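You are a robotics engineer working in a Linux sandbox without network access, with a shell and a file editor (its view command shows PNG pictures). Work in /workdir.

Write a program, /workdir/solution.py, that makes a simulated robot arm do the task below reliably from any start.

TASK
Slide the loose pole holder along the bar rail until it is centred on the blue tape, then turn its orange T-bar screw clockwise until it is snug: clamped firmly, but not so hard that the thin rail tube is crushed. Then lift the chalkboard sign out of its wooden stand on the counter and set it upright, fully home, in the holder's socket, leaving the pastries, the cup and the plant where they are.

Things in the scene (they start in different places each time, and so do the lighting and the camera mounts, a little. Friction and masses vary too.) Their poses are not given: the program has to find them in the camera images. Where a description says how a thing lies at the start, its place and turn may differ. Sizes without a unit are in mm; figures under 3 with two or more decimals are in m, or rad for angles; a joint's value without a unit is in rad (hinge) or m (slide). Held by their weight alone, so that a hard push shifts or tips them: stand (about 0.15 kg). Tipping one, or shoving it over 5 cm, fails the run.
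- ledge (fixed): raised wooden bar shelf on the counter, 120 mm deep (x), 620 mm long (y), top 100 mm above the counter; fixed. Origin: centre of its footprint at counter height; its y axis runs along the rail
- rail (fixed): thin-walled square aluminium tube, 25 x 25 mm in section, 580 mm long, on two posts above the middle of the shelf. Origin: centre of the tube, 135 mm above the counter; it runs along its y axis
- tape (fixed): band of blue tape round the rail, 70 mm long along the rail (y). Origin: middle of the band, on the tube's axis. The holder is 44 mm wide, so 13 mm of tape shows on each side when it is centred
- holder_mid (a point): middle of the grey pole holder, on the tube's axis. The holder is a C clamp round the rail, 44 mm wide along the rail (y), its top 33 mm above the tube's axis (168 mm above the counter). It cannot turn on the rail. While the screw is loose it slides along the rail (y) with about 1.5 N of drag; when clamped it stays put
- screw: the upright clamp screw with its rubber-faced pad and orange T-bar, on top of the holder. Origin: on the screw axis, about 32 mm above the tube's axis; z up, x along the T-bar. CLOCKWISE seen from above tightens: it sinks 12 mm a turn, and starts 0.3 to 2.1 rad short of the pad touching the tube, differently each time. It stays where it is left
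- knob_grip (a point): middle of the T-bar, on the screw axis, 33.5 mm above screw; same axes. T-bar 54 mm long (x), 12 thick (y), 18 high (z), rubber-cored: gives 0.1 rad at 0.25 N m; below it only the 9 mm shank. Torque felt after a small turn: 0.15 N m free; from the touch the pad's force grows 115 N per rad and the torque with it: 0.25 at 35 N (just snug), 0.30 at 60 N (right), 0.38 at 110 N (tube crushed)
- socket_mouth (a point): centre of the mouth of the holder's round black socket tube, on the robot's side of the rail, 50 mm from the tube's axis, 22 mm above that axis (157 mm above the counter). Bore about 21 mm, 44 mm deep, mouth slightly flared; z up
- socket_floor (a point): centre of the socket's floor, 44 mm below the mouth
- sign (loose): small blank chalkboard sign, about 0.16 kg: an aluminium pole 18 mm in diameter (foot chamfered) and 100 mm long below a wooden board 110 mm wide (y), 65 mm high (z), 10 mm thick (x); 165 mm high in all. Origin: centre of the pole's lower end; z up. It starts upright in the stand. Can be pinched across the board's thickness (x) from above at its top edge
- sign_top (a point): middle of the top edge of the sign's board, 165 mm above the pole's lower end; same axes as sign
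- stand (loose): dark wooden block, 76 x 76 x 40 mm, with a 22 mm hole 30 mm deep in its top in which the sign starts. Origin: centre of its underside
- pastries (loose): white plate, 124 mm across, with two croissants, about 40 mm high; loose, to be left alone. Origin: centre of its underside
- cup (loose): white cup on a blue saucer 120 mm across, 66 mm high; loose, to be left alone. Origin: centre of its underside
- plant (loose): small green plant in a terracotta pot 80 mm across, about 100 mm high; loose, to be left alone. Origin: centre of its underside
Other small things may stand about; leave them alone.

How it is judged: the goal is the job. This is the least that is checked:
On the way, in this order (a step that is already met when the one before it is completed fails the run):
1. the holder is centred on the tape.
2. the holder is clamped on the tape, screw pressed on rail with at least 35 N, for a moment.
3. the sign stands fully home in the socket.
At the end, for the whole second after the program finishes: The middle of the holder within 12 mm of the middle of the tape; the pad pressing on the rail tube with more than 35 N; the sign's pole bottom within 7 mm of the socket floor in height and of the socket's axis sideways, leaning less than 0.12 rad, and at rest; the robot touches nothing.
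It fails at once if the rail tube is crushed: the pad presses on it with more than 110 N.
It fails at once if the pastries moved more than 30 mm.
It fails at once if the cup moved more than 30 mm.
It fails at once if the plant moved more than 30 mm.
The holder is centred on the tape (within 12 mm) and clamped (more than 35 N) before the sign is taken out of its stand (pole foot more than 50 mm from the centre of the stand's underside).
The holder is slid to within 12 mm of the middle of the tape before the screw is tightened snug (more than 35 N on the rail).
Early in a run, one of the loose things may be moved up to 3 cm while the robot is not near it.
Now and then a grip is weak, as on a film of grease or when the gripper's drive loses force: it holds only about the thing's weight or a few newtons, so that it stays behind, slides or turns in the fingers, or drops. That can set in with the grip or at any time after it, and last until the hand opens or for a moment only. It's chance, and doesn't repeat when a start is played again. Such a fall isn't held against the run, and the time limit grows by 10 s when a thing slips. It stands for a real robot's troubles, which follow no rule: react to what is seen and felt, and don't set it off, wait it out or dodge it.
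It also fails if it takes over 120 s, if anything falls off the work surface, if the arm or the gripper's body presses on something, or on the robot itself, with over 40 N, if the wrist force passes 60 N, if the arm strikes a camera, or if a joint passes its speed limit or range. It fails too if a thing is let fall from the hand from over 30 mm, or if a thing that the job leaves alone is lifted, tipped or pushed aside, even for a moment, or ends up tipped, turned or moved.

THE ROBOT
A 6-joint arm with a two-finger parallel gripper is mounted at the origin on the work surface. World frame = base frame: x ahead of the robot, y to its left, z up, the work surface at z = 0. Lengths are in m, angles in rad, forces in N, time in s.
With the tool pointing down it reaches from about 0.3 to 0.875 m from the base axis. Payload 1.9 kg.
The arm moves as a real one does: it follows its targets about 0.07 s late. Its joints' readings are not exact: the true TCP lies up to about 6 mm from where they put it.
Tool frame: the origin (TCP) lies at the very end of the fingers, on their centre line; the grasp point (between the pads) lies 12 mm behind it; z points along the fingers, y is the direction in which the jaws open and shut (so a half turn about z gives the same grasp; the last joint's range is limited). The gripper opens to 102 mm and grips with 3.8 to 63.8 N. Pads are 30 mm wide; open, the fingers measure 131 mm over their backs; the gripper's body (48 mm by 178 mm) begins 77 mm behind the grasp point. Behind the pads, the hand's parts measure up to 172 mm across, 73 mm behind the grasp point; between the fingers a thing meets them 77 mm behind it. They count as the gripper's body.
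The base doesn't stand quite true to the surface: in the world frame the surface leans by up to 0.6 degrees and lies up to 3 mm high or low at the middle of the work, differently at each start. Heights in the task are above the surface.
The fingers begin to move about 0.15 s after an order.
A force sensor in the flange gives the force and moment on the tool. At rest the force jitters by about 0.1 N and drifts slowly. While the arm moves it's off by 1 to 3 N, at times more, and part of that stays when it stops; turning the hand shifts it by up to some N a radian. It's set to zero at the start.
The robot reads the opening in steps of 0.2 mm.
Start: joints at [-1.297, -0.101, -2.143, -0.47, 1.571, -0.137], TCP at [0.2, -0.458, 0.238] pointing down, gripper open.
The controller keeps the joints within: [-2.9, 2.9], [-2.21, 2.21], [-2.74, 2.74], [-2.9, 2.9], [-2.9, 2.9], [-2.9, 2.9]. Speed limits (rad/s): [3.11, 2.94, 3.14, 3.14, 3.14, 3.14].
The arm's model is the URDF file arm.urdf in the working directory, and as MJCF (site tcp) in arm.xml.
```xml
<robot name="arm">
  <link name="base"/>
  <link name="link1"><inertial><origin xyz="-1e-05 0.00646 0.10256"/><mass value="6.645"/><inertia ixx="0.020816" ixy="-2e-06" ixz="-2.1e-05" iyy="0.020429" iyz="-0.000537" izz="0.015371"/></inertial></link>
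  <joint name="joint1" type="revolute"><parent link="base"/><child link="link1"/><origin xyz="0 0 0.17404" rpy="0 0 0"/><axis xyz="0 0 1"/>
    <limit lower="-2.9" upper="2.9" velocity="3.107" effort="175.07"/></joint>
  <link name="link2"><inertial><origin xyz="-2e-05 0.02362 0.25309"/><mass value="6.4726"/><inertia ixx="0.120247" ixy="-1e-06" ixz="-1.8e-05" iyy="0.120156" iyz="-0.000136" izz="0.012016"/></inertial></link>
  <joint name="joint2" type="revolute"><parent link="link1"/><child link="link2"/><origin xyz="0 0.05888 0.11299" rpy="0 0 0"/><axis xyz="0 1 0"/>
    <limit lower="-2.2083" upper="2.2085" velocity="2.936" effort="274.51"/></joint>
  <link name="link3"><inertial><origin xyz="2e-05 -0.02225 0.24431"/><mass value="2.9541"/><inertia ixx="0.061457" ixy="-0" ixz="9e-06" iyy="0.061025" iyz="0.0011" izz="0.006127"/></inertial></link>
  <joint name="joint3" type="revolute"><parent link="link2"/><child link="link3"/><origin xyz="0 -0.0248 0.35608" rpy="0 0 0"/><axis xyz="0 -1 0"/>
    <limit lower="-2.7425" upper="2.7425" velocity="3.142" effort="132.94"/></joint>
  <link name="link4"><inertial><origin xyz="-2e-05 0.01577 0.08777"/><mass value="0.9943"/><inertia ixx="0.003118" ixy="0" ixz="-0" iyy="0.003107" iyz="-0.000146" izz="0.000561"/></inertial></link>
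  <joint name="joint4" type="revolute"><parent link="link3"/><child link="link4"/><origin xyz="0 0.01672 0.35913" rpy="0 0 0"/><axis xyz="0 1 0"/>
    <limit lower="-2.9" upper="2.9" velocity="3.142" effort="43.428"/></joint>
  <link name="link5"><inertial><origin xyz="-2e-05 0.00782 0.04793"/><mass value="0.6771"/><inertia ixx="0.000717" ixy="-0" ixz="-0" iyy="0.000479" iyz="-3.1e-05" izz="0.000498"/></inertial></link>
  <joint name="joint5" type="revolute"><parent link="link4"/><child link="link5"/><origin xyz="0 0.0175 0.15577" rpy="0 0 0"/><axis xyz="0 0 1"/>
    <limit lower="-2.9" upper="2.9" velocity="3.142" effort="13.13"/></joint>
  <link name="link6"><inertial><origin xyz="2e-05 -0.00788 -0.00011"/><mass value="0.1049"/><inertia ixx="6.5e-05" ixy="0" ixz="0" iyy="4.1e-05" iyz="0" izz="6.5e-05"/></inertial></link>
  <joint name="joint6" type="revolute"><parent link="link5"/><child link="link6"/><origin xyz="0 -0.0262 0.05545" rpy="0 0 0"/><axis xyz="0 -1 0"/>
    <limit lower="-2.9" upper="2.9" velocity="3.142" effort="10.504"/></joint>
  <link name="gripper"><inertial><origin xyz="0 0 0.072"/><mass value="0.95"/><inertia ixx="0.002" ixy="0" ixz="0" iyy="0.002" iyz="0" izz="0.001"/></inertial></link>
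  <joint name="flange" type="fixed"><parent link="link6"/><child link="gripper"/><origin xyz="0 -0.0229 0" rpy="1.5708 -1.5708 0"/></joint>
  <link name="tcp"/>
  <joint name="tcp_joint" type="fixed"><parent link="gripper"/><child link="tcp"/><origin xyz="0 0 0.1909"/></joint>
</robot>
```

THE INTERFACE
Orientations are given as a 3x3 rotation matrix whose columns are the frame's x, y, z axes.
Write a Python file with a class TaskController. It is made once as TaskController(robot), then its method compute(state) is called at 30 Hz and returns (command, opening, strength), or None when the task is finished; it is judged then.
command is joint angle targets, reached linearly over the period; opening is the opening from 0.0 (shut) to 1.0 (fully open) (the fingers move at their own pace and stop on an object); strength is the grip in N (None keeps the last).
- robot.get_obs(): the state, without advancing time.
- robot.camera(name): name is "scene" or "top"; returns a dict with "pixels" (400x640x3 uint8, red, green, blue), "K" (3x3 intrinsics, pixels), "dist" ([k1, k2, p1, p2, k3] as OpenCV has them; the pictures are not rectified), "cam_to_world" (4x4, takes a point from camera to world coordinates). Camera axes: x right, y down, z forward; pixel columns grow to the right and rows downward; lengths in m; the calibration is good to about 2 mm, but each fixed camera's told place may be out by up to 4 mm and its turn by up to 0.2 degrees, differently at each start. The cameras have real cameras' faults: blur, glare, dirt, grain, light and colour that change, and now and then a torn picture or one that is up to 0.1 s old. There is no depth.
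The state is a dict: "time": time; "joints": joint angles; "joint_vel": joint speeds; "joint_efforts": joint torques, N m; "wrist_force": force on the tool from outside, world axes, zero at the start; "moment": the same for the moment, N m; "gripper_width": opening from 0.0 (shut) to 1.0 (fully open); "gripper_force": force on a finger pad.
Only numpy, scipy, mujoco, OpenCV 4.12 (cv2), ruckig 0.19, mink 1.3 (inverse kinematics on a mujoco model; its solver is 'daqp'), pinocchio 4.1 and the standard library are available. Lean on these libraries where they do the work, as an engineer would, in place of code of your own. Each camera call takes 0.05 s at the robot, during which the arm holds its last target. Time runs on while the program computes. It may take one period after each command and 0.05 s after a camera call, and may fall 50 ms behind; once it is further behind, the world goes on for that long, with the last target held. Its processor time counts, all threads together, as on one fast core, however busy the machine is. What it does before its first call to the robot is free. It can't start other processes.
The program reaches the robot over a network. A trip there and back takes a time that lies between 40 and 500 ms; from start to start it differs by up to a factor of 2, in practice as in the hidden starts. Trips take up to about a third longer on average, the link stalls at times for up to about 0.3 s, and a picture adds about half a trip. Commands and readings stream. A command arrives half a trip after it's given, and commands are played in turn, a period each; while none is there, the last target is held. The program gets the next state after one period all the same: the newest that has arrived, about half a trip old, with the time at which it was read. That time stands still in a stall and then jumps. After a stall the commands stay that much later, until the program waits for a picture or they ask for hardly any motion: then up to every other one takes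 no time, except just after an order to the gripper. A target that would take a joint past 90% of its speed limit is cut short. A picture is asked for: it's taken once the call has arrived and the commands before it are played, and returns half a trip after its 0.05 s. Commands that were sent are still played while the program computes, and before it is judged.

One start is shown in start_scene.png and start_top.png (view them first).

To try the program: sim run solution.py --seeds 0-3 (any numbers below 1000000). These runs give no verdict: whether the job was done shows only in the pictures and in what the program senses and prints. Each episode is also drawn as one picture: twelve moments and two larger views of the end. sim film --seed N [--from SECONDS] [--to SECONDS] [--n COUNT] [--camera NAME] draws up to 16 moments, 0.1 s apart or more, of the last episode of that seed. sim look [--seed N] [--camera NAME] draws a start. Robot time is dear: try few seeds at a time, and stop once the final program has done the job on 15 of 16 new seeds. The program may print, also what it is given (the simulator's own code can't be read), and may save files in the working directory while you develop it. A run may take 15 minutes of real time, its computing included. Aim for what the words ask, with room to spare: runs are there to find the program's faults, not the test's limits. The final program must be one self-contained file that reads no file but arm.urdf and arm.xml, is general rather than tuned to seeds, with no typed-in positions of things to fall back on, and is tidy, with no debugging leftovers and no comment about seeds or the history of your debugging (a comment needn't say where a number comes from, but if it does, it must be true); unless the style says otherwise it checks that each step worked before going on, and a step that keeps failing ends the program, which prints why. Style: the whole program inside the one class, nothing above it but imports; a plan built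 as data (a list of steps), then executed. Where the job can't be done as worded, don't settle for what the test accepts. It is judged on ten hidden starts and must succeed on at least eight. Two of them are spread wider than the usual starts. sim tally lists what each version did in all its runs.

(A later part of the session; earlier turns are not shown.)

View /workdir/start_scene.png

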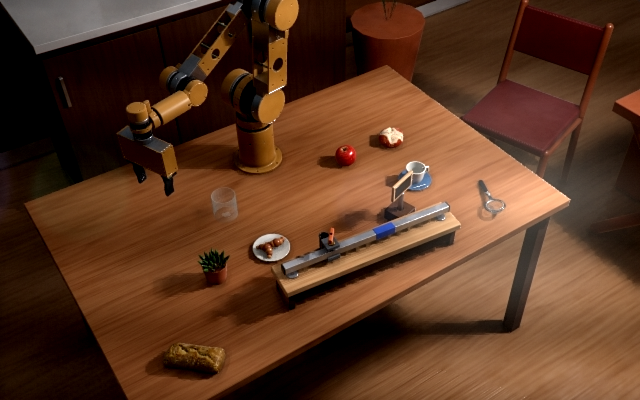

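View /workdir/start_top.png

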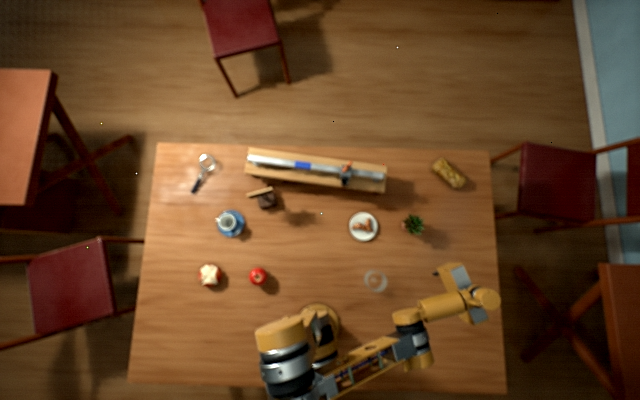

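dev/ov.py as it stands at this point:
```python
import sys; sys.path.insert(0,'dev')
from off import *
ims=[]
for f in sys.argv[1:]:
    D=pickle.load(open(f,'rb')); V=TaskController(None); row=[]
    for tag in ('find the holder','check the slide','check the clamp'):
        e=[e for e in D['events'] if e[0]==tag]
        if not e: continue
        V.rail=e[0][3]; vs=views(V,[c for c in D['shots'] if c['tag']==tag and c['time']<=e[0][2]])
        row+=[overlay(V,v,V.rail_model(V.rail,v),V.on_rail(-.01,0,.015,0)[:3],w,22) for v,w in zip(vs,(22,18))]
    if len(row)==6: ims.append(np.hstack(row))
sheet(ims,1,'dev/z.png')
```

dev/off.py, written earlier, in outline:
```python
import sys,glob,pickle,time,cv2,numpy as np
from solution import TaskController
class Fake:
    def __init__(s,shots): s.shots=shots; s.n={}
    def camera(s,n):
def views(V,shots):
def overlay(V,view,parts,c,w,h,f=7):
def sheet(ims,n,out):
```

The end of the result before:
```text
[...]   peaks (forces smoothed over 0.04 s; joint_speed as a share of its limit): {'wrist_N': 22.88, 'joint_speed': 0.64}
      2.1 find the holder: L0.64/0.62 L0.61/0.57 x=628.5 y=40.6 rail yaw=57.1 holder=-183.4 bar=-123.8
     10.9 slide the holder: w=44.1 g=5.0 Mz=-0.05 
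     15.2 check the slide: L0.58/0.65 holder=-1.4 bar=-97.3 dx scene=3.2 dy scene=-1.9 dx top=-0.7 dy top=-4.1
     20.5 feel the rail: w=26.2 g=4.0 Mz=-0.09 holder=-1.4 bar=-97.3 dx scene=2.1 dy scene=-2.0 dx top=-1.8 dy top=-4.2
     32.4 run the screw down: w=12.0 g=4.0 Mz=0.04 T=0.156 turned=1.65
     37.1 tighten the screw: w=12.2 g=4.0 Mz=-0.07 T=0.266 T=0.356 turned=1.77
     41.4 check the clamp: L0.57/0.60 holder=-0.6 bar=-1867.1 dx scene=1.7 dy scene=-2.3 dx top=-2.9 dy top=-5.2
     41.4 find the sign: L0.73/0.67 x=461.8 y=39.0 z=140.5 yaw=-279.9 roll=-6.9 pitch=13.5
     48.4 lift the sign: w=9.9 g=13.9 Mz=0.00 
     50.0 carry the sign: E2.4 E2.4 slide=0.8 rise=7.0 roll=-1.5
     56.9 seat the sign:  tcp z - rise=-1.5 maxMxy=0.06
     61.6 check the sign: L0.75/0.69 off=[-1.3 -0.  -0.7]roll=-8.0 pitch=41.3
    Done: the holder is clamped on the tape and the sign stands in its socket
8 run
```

```bash
cd /workdir; python3 dev/ov.py dev/runs/r101.pkl; cp dev/z.png dev/z1.png; python3 dev/plot.py dev/runs/r101.pkl 55 82; python3 - <<'E'
import sys; sys.path.insert(0,'dev')
from off import *
D=pickle.load(open('dev/runs/r106.pkl','rb'))
S=[c for c in D['shots'] if c['tag']=='find the holder']
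ims=[c['pixels'][100:300,200:480,::-1] for c in S]
print([(c['name'],round(c['time'],1)) for c in S])
sheet([cv2.resize(i,None,fx=1.6,fy=1.6) for i in ims],4,'dev/z2.png')
E
sim film --seed 101 --from 57 --to 64 --n 8
```

View /workdir/dev/z1.png

View /workdir/dev/p.png

View /workdir/dev/z2.png

```text
[('scene', 0.0), ('scene', 0.0), ('scene', 0.0), ('top', 0.0), ('top', 0.0), ('scene', 1.9), ('scene', 1.9), ('scene', 1.9), ('top', 1.9), ('top', 1.9), ('top', 1.9), ('scene', 5.7), ('scene', 5.7), ('top', 5.7), ('top', 5.7)]
picture: /workdir/pics/part_0_101.png
```

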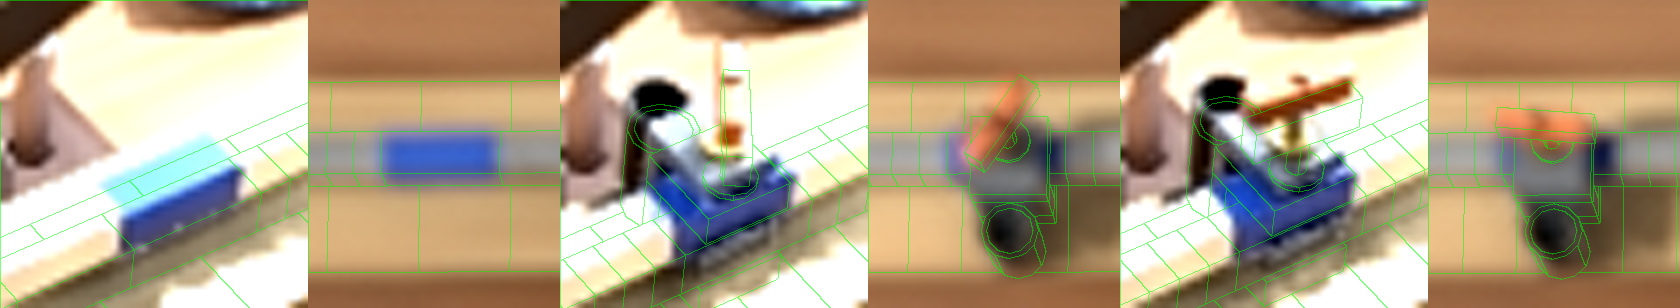

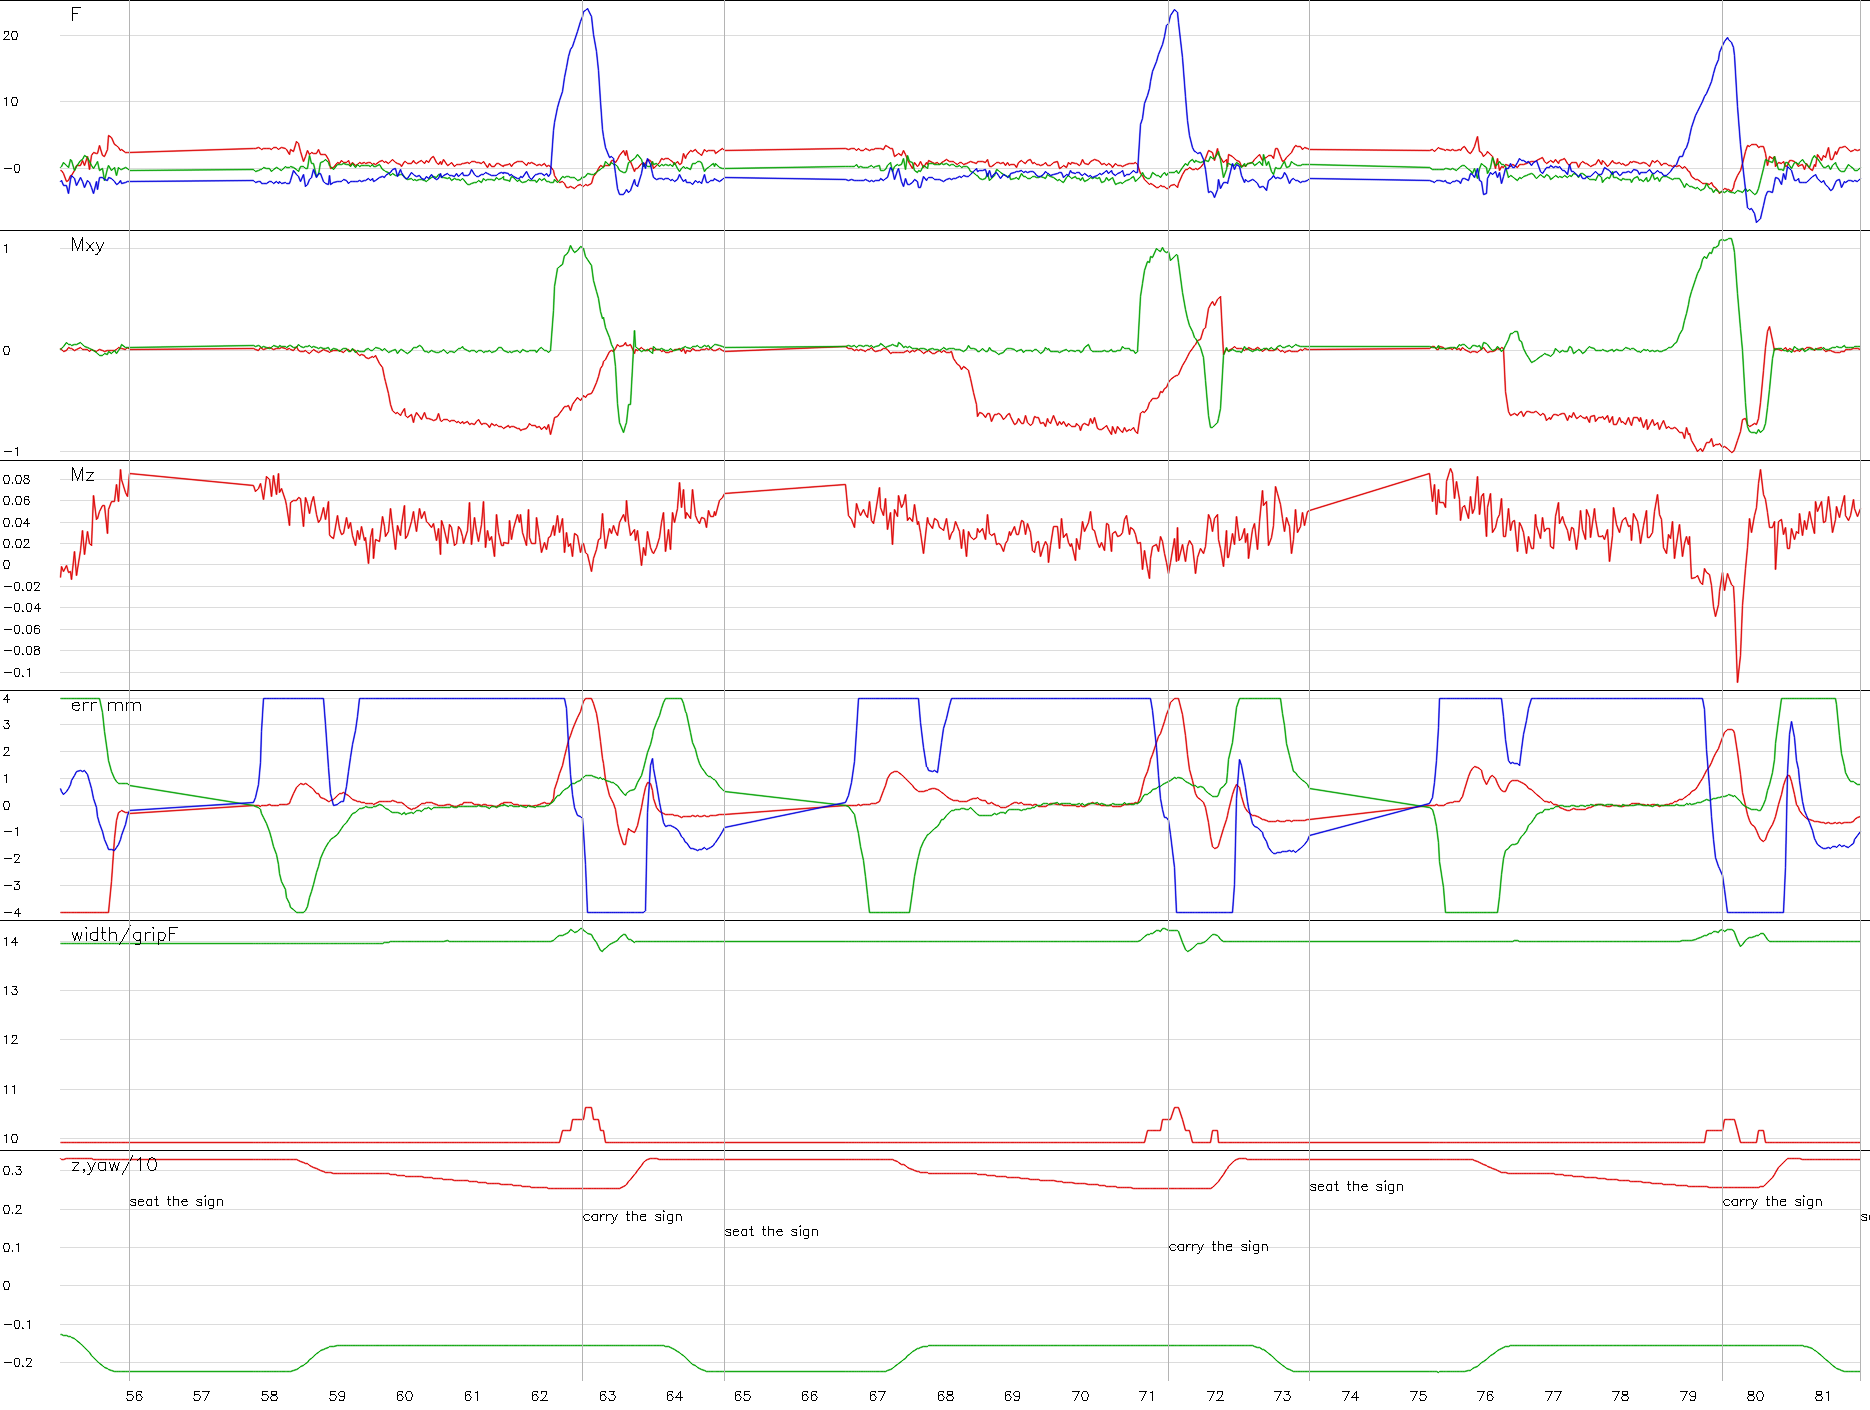

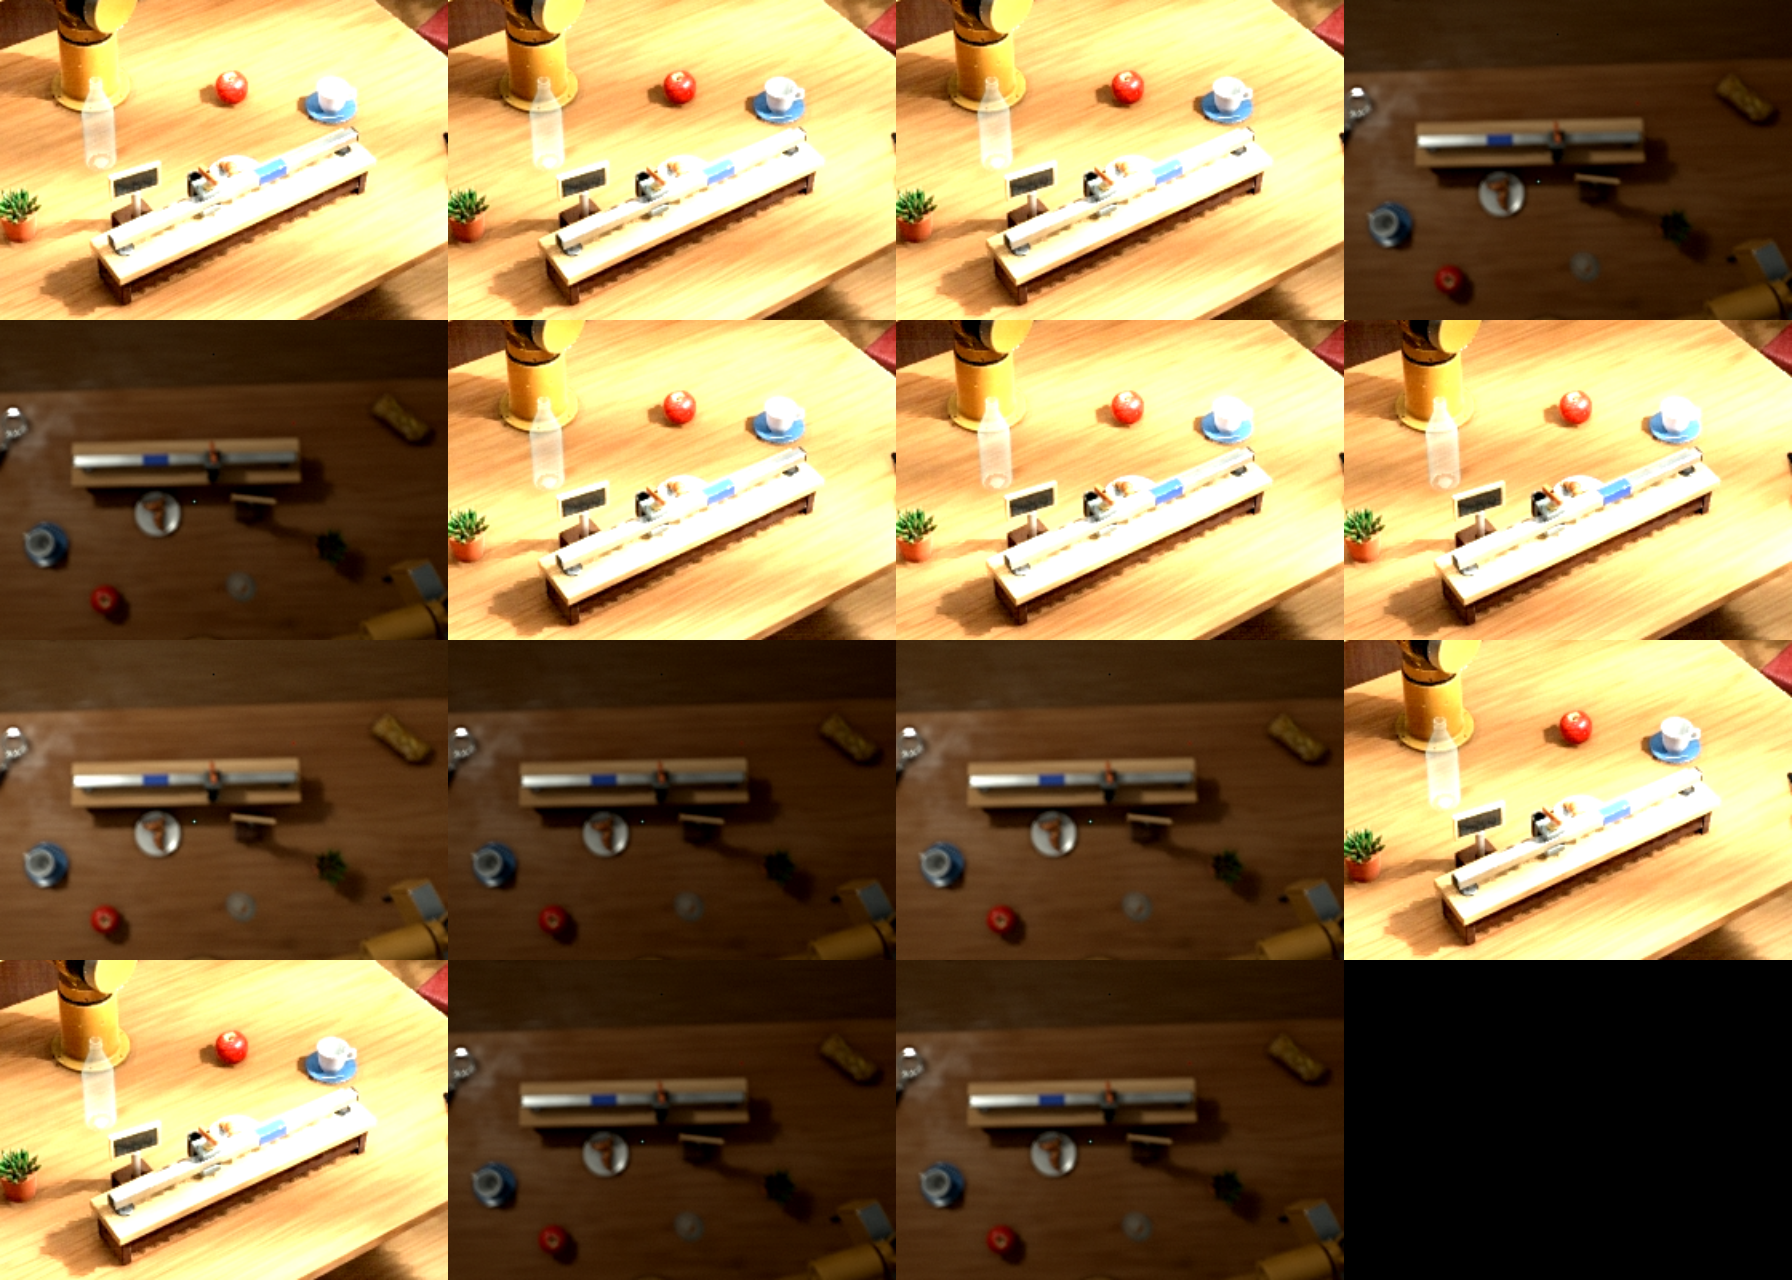

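```bash
cd /workdir; cat > dev/dbg.py <<'E'
import sys; sys.path.insert(0,'dev')
from off import *
np.set_printoptions(suppress=True,precision=2,linewidth=220)
for f,t in (('r106',0.0),('r106',1.9),('r101',0.0)):
    D=pickle.load(open(f'dev/runs/{f}.pkl','rb')); V=TaskController(None)
    vs=views(V,[c for c in D['shots'] if abs(c['time']-t)<.1])
    p={**V.guess_tape(vs),'slope':0,'bar':0,'sunk':0}; print(f,{k:round(float(v),4) for k,v in p.items()})
    for a in V.guess_holders(vs,p):
        g={**p,'holder':a,'span':(min(a,0)-.1,max(a,0)+.1)}; print('  ',round(a,3),V.best(vs,V.rail_model,V.vary(g,'holder',.0033,1),V.HOLDER_PARTS)[1])
    p=V.choose_holder(vs,p,[]); print(V.guess_yaw(vs,V.rail_frame(p),p['holder']/2,np.arange(-.03,.031,.003)))
    if f=='r101':
        opts=[{**p,'dx scene':x,'dy scene':y} for x in np.arange(-.018,.019,.003) for y in np.arange(-.012,.013,.003)]
        for g in (('holder','socket'),('tape',)):
            c=V.misfits(vs[:1],V.rail_model,opts,[g],V.bar_room(p,.02)).reshape(13,9); print(c-c.min())
            w=V.window(vs[0],sum([V.rail_model(o,vs[0]) for o in opts],[]),g,None); print(np.array([V.likeness(w,V.rail_model(o,vs[0])) for o in opts]).reshape(13,9))
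E
python3 dev/dbg.py
```

```text
r106 {'x': 0.566, 'y': 0.107, 'rail yaw': 0.0, 'dx scene': 0.007, 'dy scene': 0.0, 'dx top': 0.0, 'dy top': -0.0035, 'slope': 0.0, 'bar': 0.0, 'sunk': 0.0}
   -0.159 [0.15 0.29]
   -0.393 [0.2  0.25]
   -0.336 [0.01 0.04]
   0.234 [0.01 0.2 ]
(np.float64(-0.011999999999999116), np.float64(0.11556953936815262))
r106 {'x': 0.566, 'y': 0.1035, 'rail yaw': 0.0, 'dx scene': 0.007, 'dy scene': 0.0035, 'dx top': 0.0, 'dy top': 0.0, 'slope': 0.0, 'bar': 0.0, 'sunk': 0.0}
   -0.159 [0.13 0.29]
   -0.399 [0.17 0.26]
   -0.324 [0.1  0.03]
   -0.09 [0.16 0.  ]
(np.float64(-0.011999999999999116), np.float64(0.10116536915302277))
r101 {'x': 0.664, 'y': 0.135, 'rail yaw': 0.02, 'dx scene': 0.007, 'dy scene': -0.007, 'dx top': -0.0035, 'dy top': 0.0035, 'slope': 0.0, 'bar': 0.0, 'sunk': 0.0}
   -0.186 [0.15 0.46]
   -0.09 [0.06 0.06]
   -0.453 [-0.05  0.23]
   -0.042 [0.06 0.21]
(np.float64(0.0170000000000009), np.float64(0.16747517883777618))
[[0.81 0.79 0.78 0.74 0.7  0.66 0.62 0.61 0.64]
 [0.78 0.76 0.74 0.69 0.65 0.62 0.61 0.61 0.63]
 [0.71 0.69 0.64 0.58 0.53 0.54 0.55 0.55 0.59]
 [0.61 0.57 0.51 0.44 0.39 0.42 0.44 0.47 0.54]
 [0.5  0.43 0.35 0.25 0.21 0.22 0.26 0.38 0.48]
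 [0.39 0.33 0.25 0.16 0.1  0.05 0.18 0.35 0.47]
 [0.36 0.31 0.26 0.21 0.12 0.09 0.24 0.38 0.47]
 [0.32 0.29 0.28 0.24 0.16 0.18 0.28 0.35 0.43]
 [0.24 0.23 0.23 0.19 0.15 0.2  0.25 0.29 0.37]
 [0.12 0.13 0.11 0.08 0.1  0.15 0.17 0.21 0.27]
 [0.03 0.04 0.   0.01 0.04 0.05 0.08 0.13 0.2 ]
 [0.04 0.03 0.   0.03 0.04 0.04 0.07 0.12 0.19]
 [0.1  0.07 0.09 0.11 0.1  0.1  0.13 0.19 0.23]]
[[ 0.01 -0.02 -0.07 -0.13 -0.18 -0.2  -0.2  -0.16 -0.11]
 [ 0.01  0.01 -0.04 -0.08 -0.1  -0.1  -0.07 -0.05 -0.02]
 [ 0.03  0.02  0.   -0.02 -0.    0.03  0.05  0.06  0.03]
 [ 0.05  0.06  0.05  0.08  0.13  0.18  0.2   0.14  0.07]
 [ 0.08  0.1   0.12  0.18  0.27  0.33  0.29  0.21  0.08]
 [ 0.11  0.14  0.21  0.3   0.39  0.43  0.37  0.22  0.08]
 [ 0.11  0.17  0.24  0.34  0.44  0.45  0.35  0.2   0.07]
 [ 0.08  0.14  0.22  0.33  0.39  0.38  0.27  0.14  0.04]
 [ 0.03  0.09  0.19  0.27  0.31  0.27  0.18  0.09  0.04]
 [-0.01  0.07  0.15  0.2   0.2   0.16  0.1   0.05  0.04]
 [-0.01  0.07  0.12  0.13  0.11  0.07  0.05  0.04  0.03]
 [-0.    0.05  0.07  0.05  0.01 -0.   -0.   -0.    0.  ]
 [-0.01  0.01 -0.01 -0.05 -0.07 -0.07 -0.04 -0.03 -0.03]]
[[0.47 0.47 0.47 0.47 0.46 0.46 0.44 0.44 0.45]
 [0.47 0.46 0.46 0.45 0.44 0.42 0.41 0.41 0.43]
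 [0.45 0.45 0.44 0.42 0.39 0.37 0.36 0.38 0.42]
 [0.44 0.43 0.4  0.37 0.33 0.3  0.33 0.39 0.44]
 [0.4  0.38 0.34 0.27 0.24 0.25 0.32 0.39 0.44]
 [0.38 0.34 0.28 0.22 0.22 0.29 0.37 0.44 0.5 ]
 [0.4  0.35 0.3  0.29 0.33 0.4  0.46 0.51 0.55]
 [0.41 0.37 0.35 0.37 0.41 0.46 0.51 0.54 0.58]
 [0.39 0.36 0.35 0.37 0.41 0.44 0.49 0.53 0.55]
 [0.32 0.29 0.29 0.31 0.35 0.4  0.44 0.47 0.5 ]
 [0.21 0.18 0.18 0.21 0.26 0.31 0.36 0.4  0.44]
 [0.08 0.05 0.06 0.11 0.17 0.23 0.3  0.35 0.39]
 [0.02 0.   0.01 0.06 0.14 0.21 0.27 0.31 0.35]]
[[-0.18 -0.18 -0.18 -0.17 -0.17 -0.17 -0.14 -0.14 -0.15]
 [-0.12 -0.12 -0.11 -0.1  -0.08 -0.06 -0.06 -0.04 -0.05]
 [-0.07 -0.06 -0.05 -0.02  0.    0.02  0.04  0.03  0.01]
 [-0.04 -0.02  0.01  0.03  0.07  0.08  0.07  0.05  0.03]
 [ 0.    0.02  0.06  0.09  0.11  0.1   0.08  0.05  0.03]
 [ 0.05  0.08  0.12  0.14  0.14  0.12  0.09  0.06  0.04]
 [ 0.09  0.13  0.16  0.17  0.15  0.12  0.08  0.06  0.05]
 [ 0.12  0.14  0.16  0.15  0.12  0.08  0.05  0.04  0.04]
 [ 0.11  0.12  0.12  0.11  0.07  0.04  0.02  0.01  0.01]
 [ 0.1   0.11  0.1   0.08  0.05  0.02  0.02  0.01  0.01]
 [ 0.14  0.14  0.14  0.12  0.09  0.07  0.06  0.06  0.06]
 [ 0.2   0.21  0.2   0.18  0.17  0.15  0.13  0.14  0.13]
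 [ 0.26  0.27  0.26  0.25  0.23  0.22  0.2   0.18  0.19]]
```

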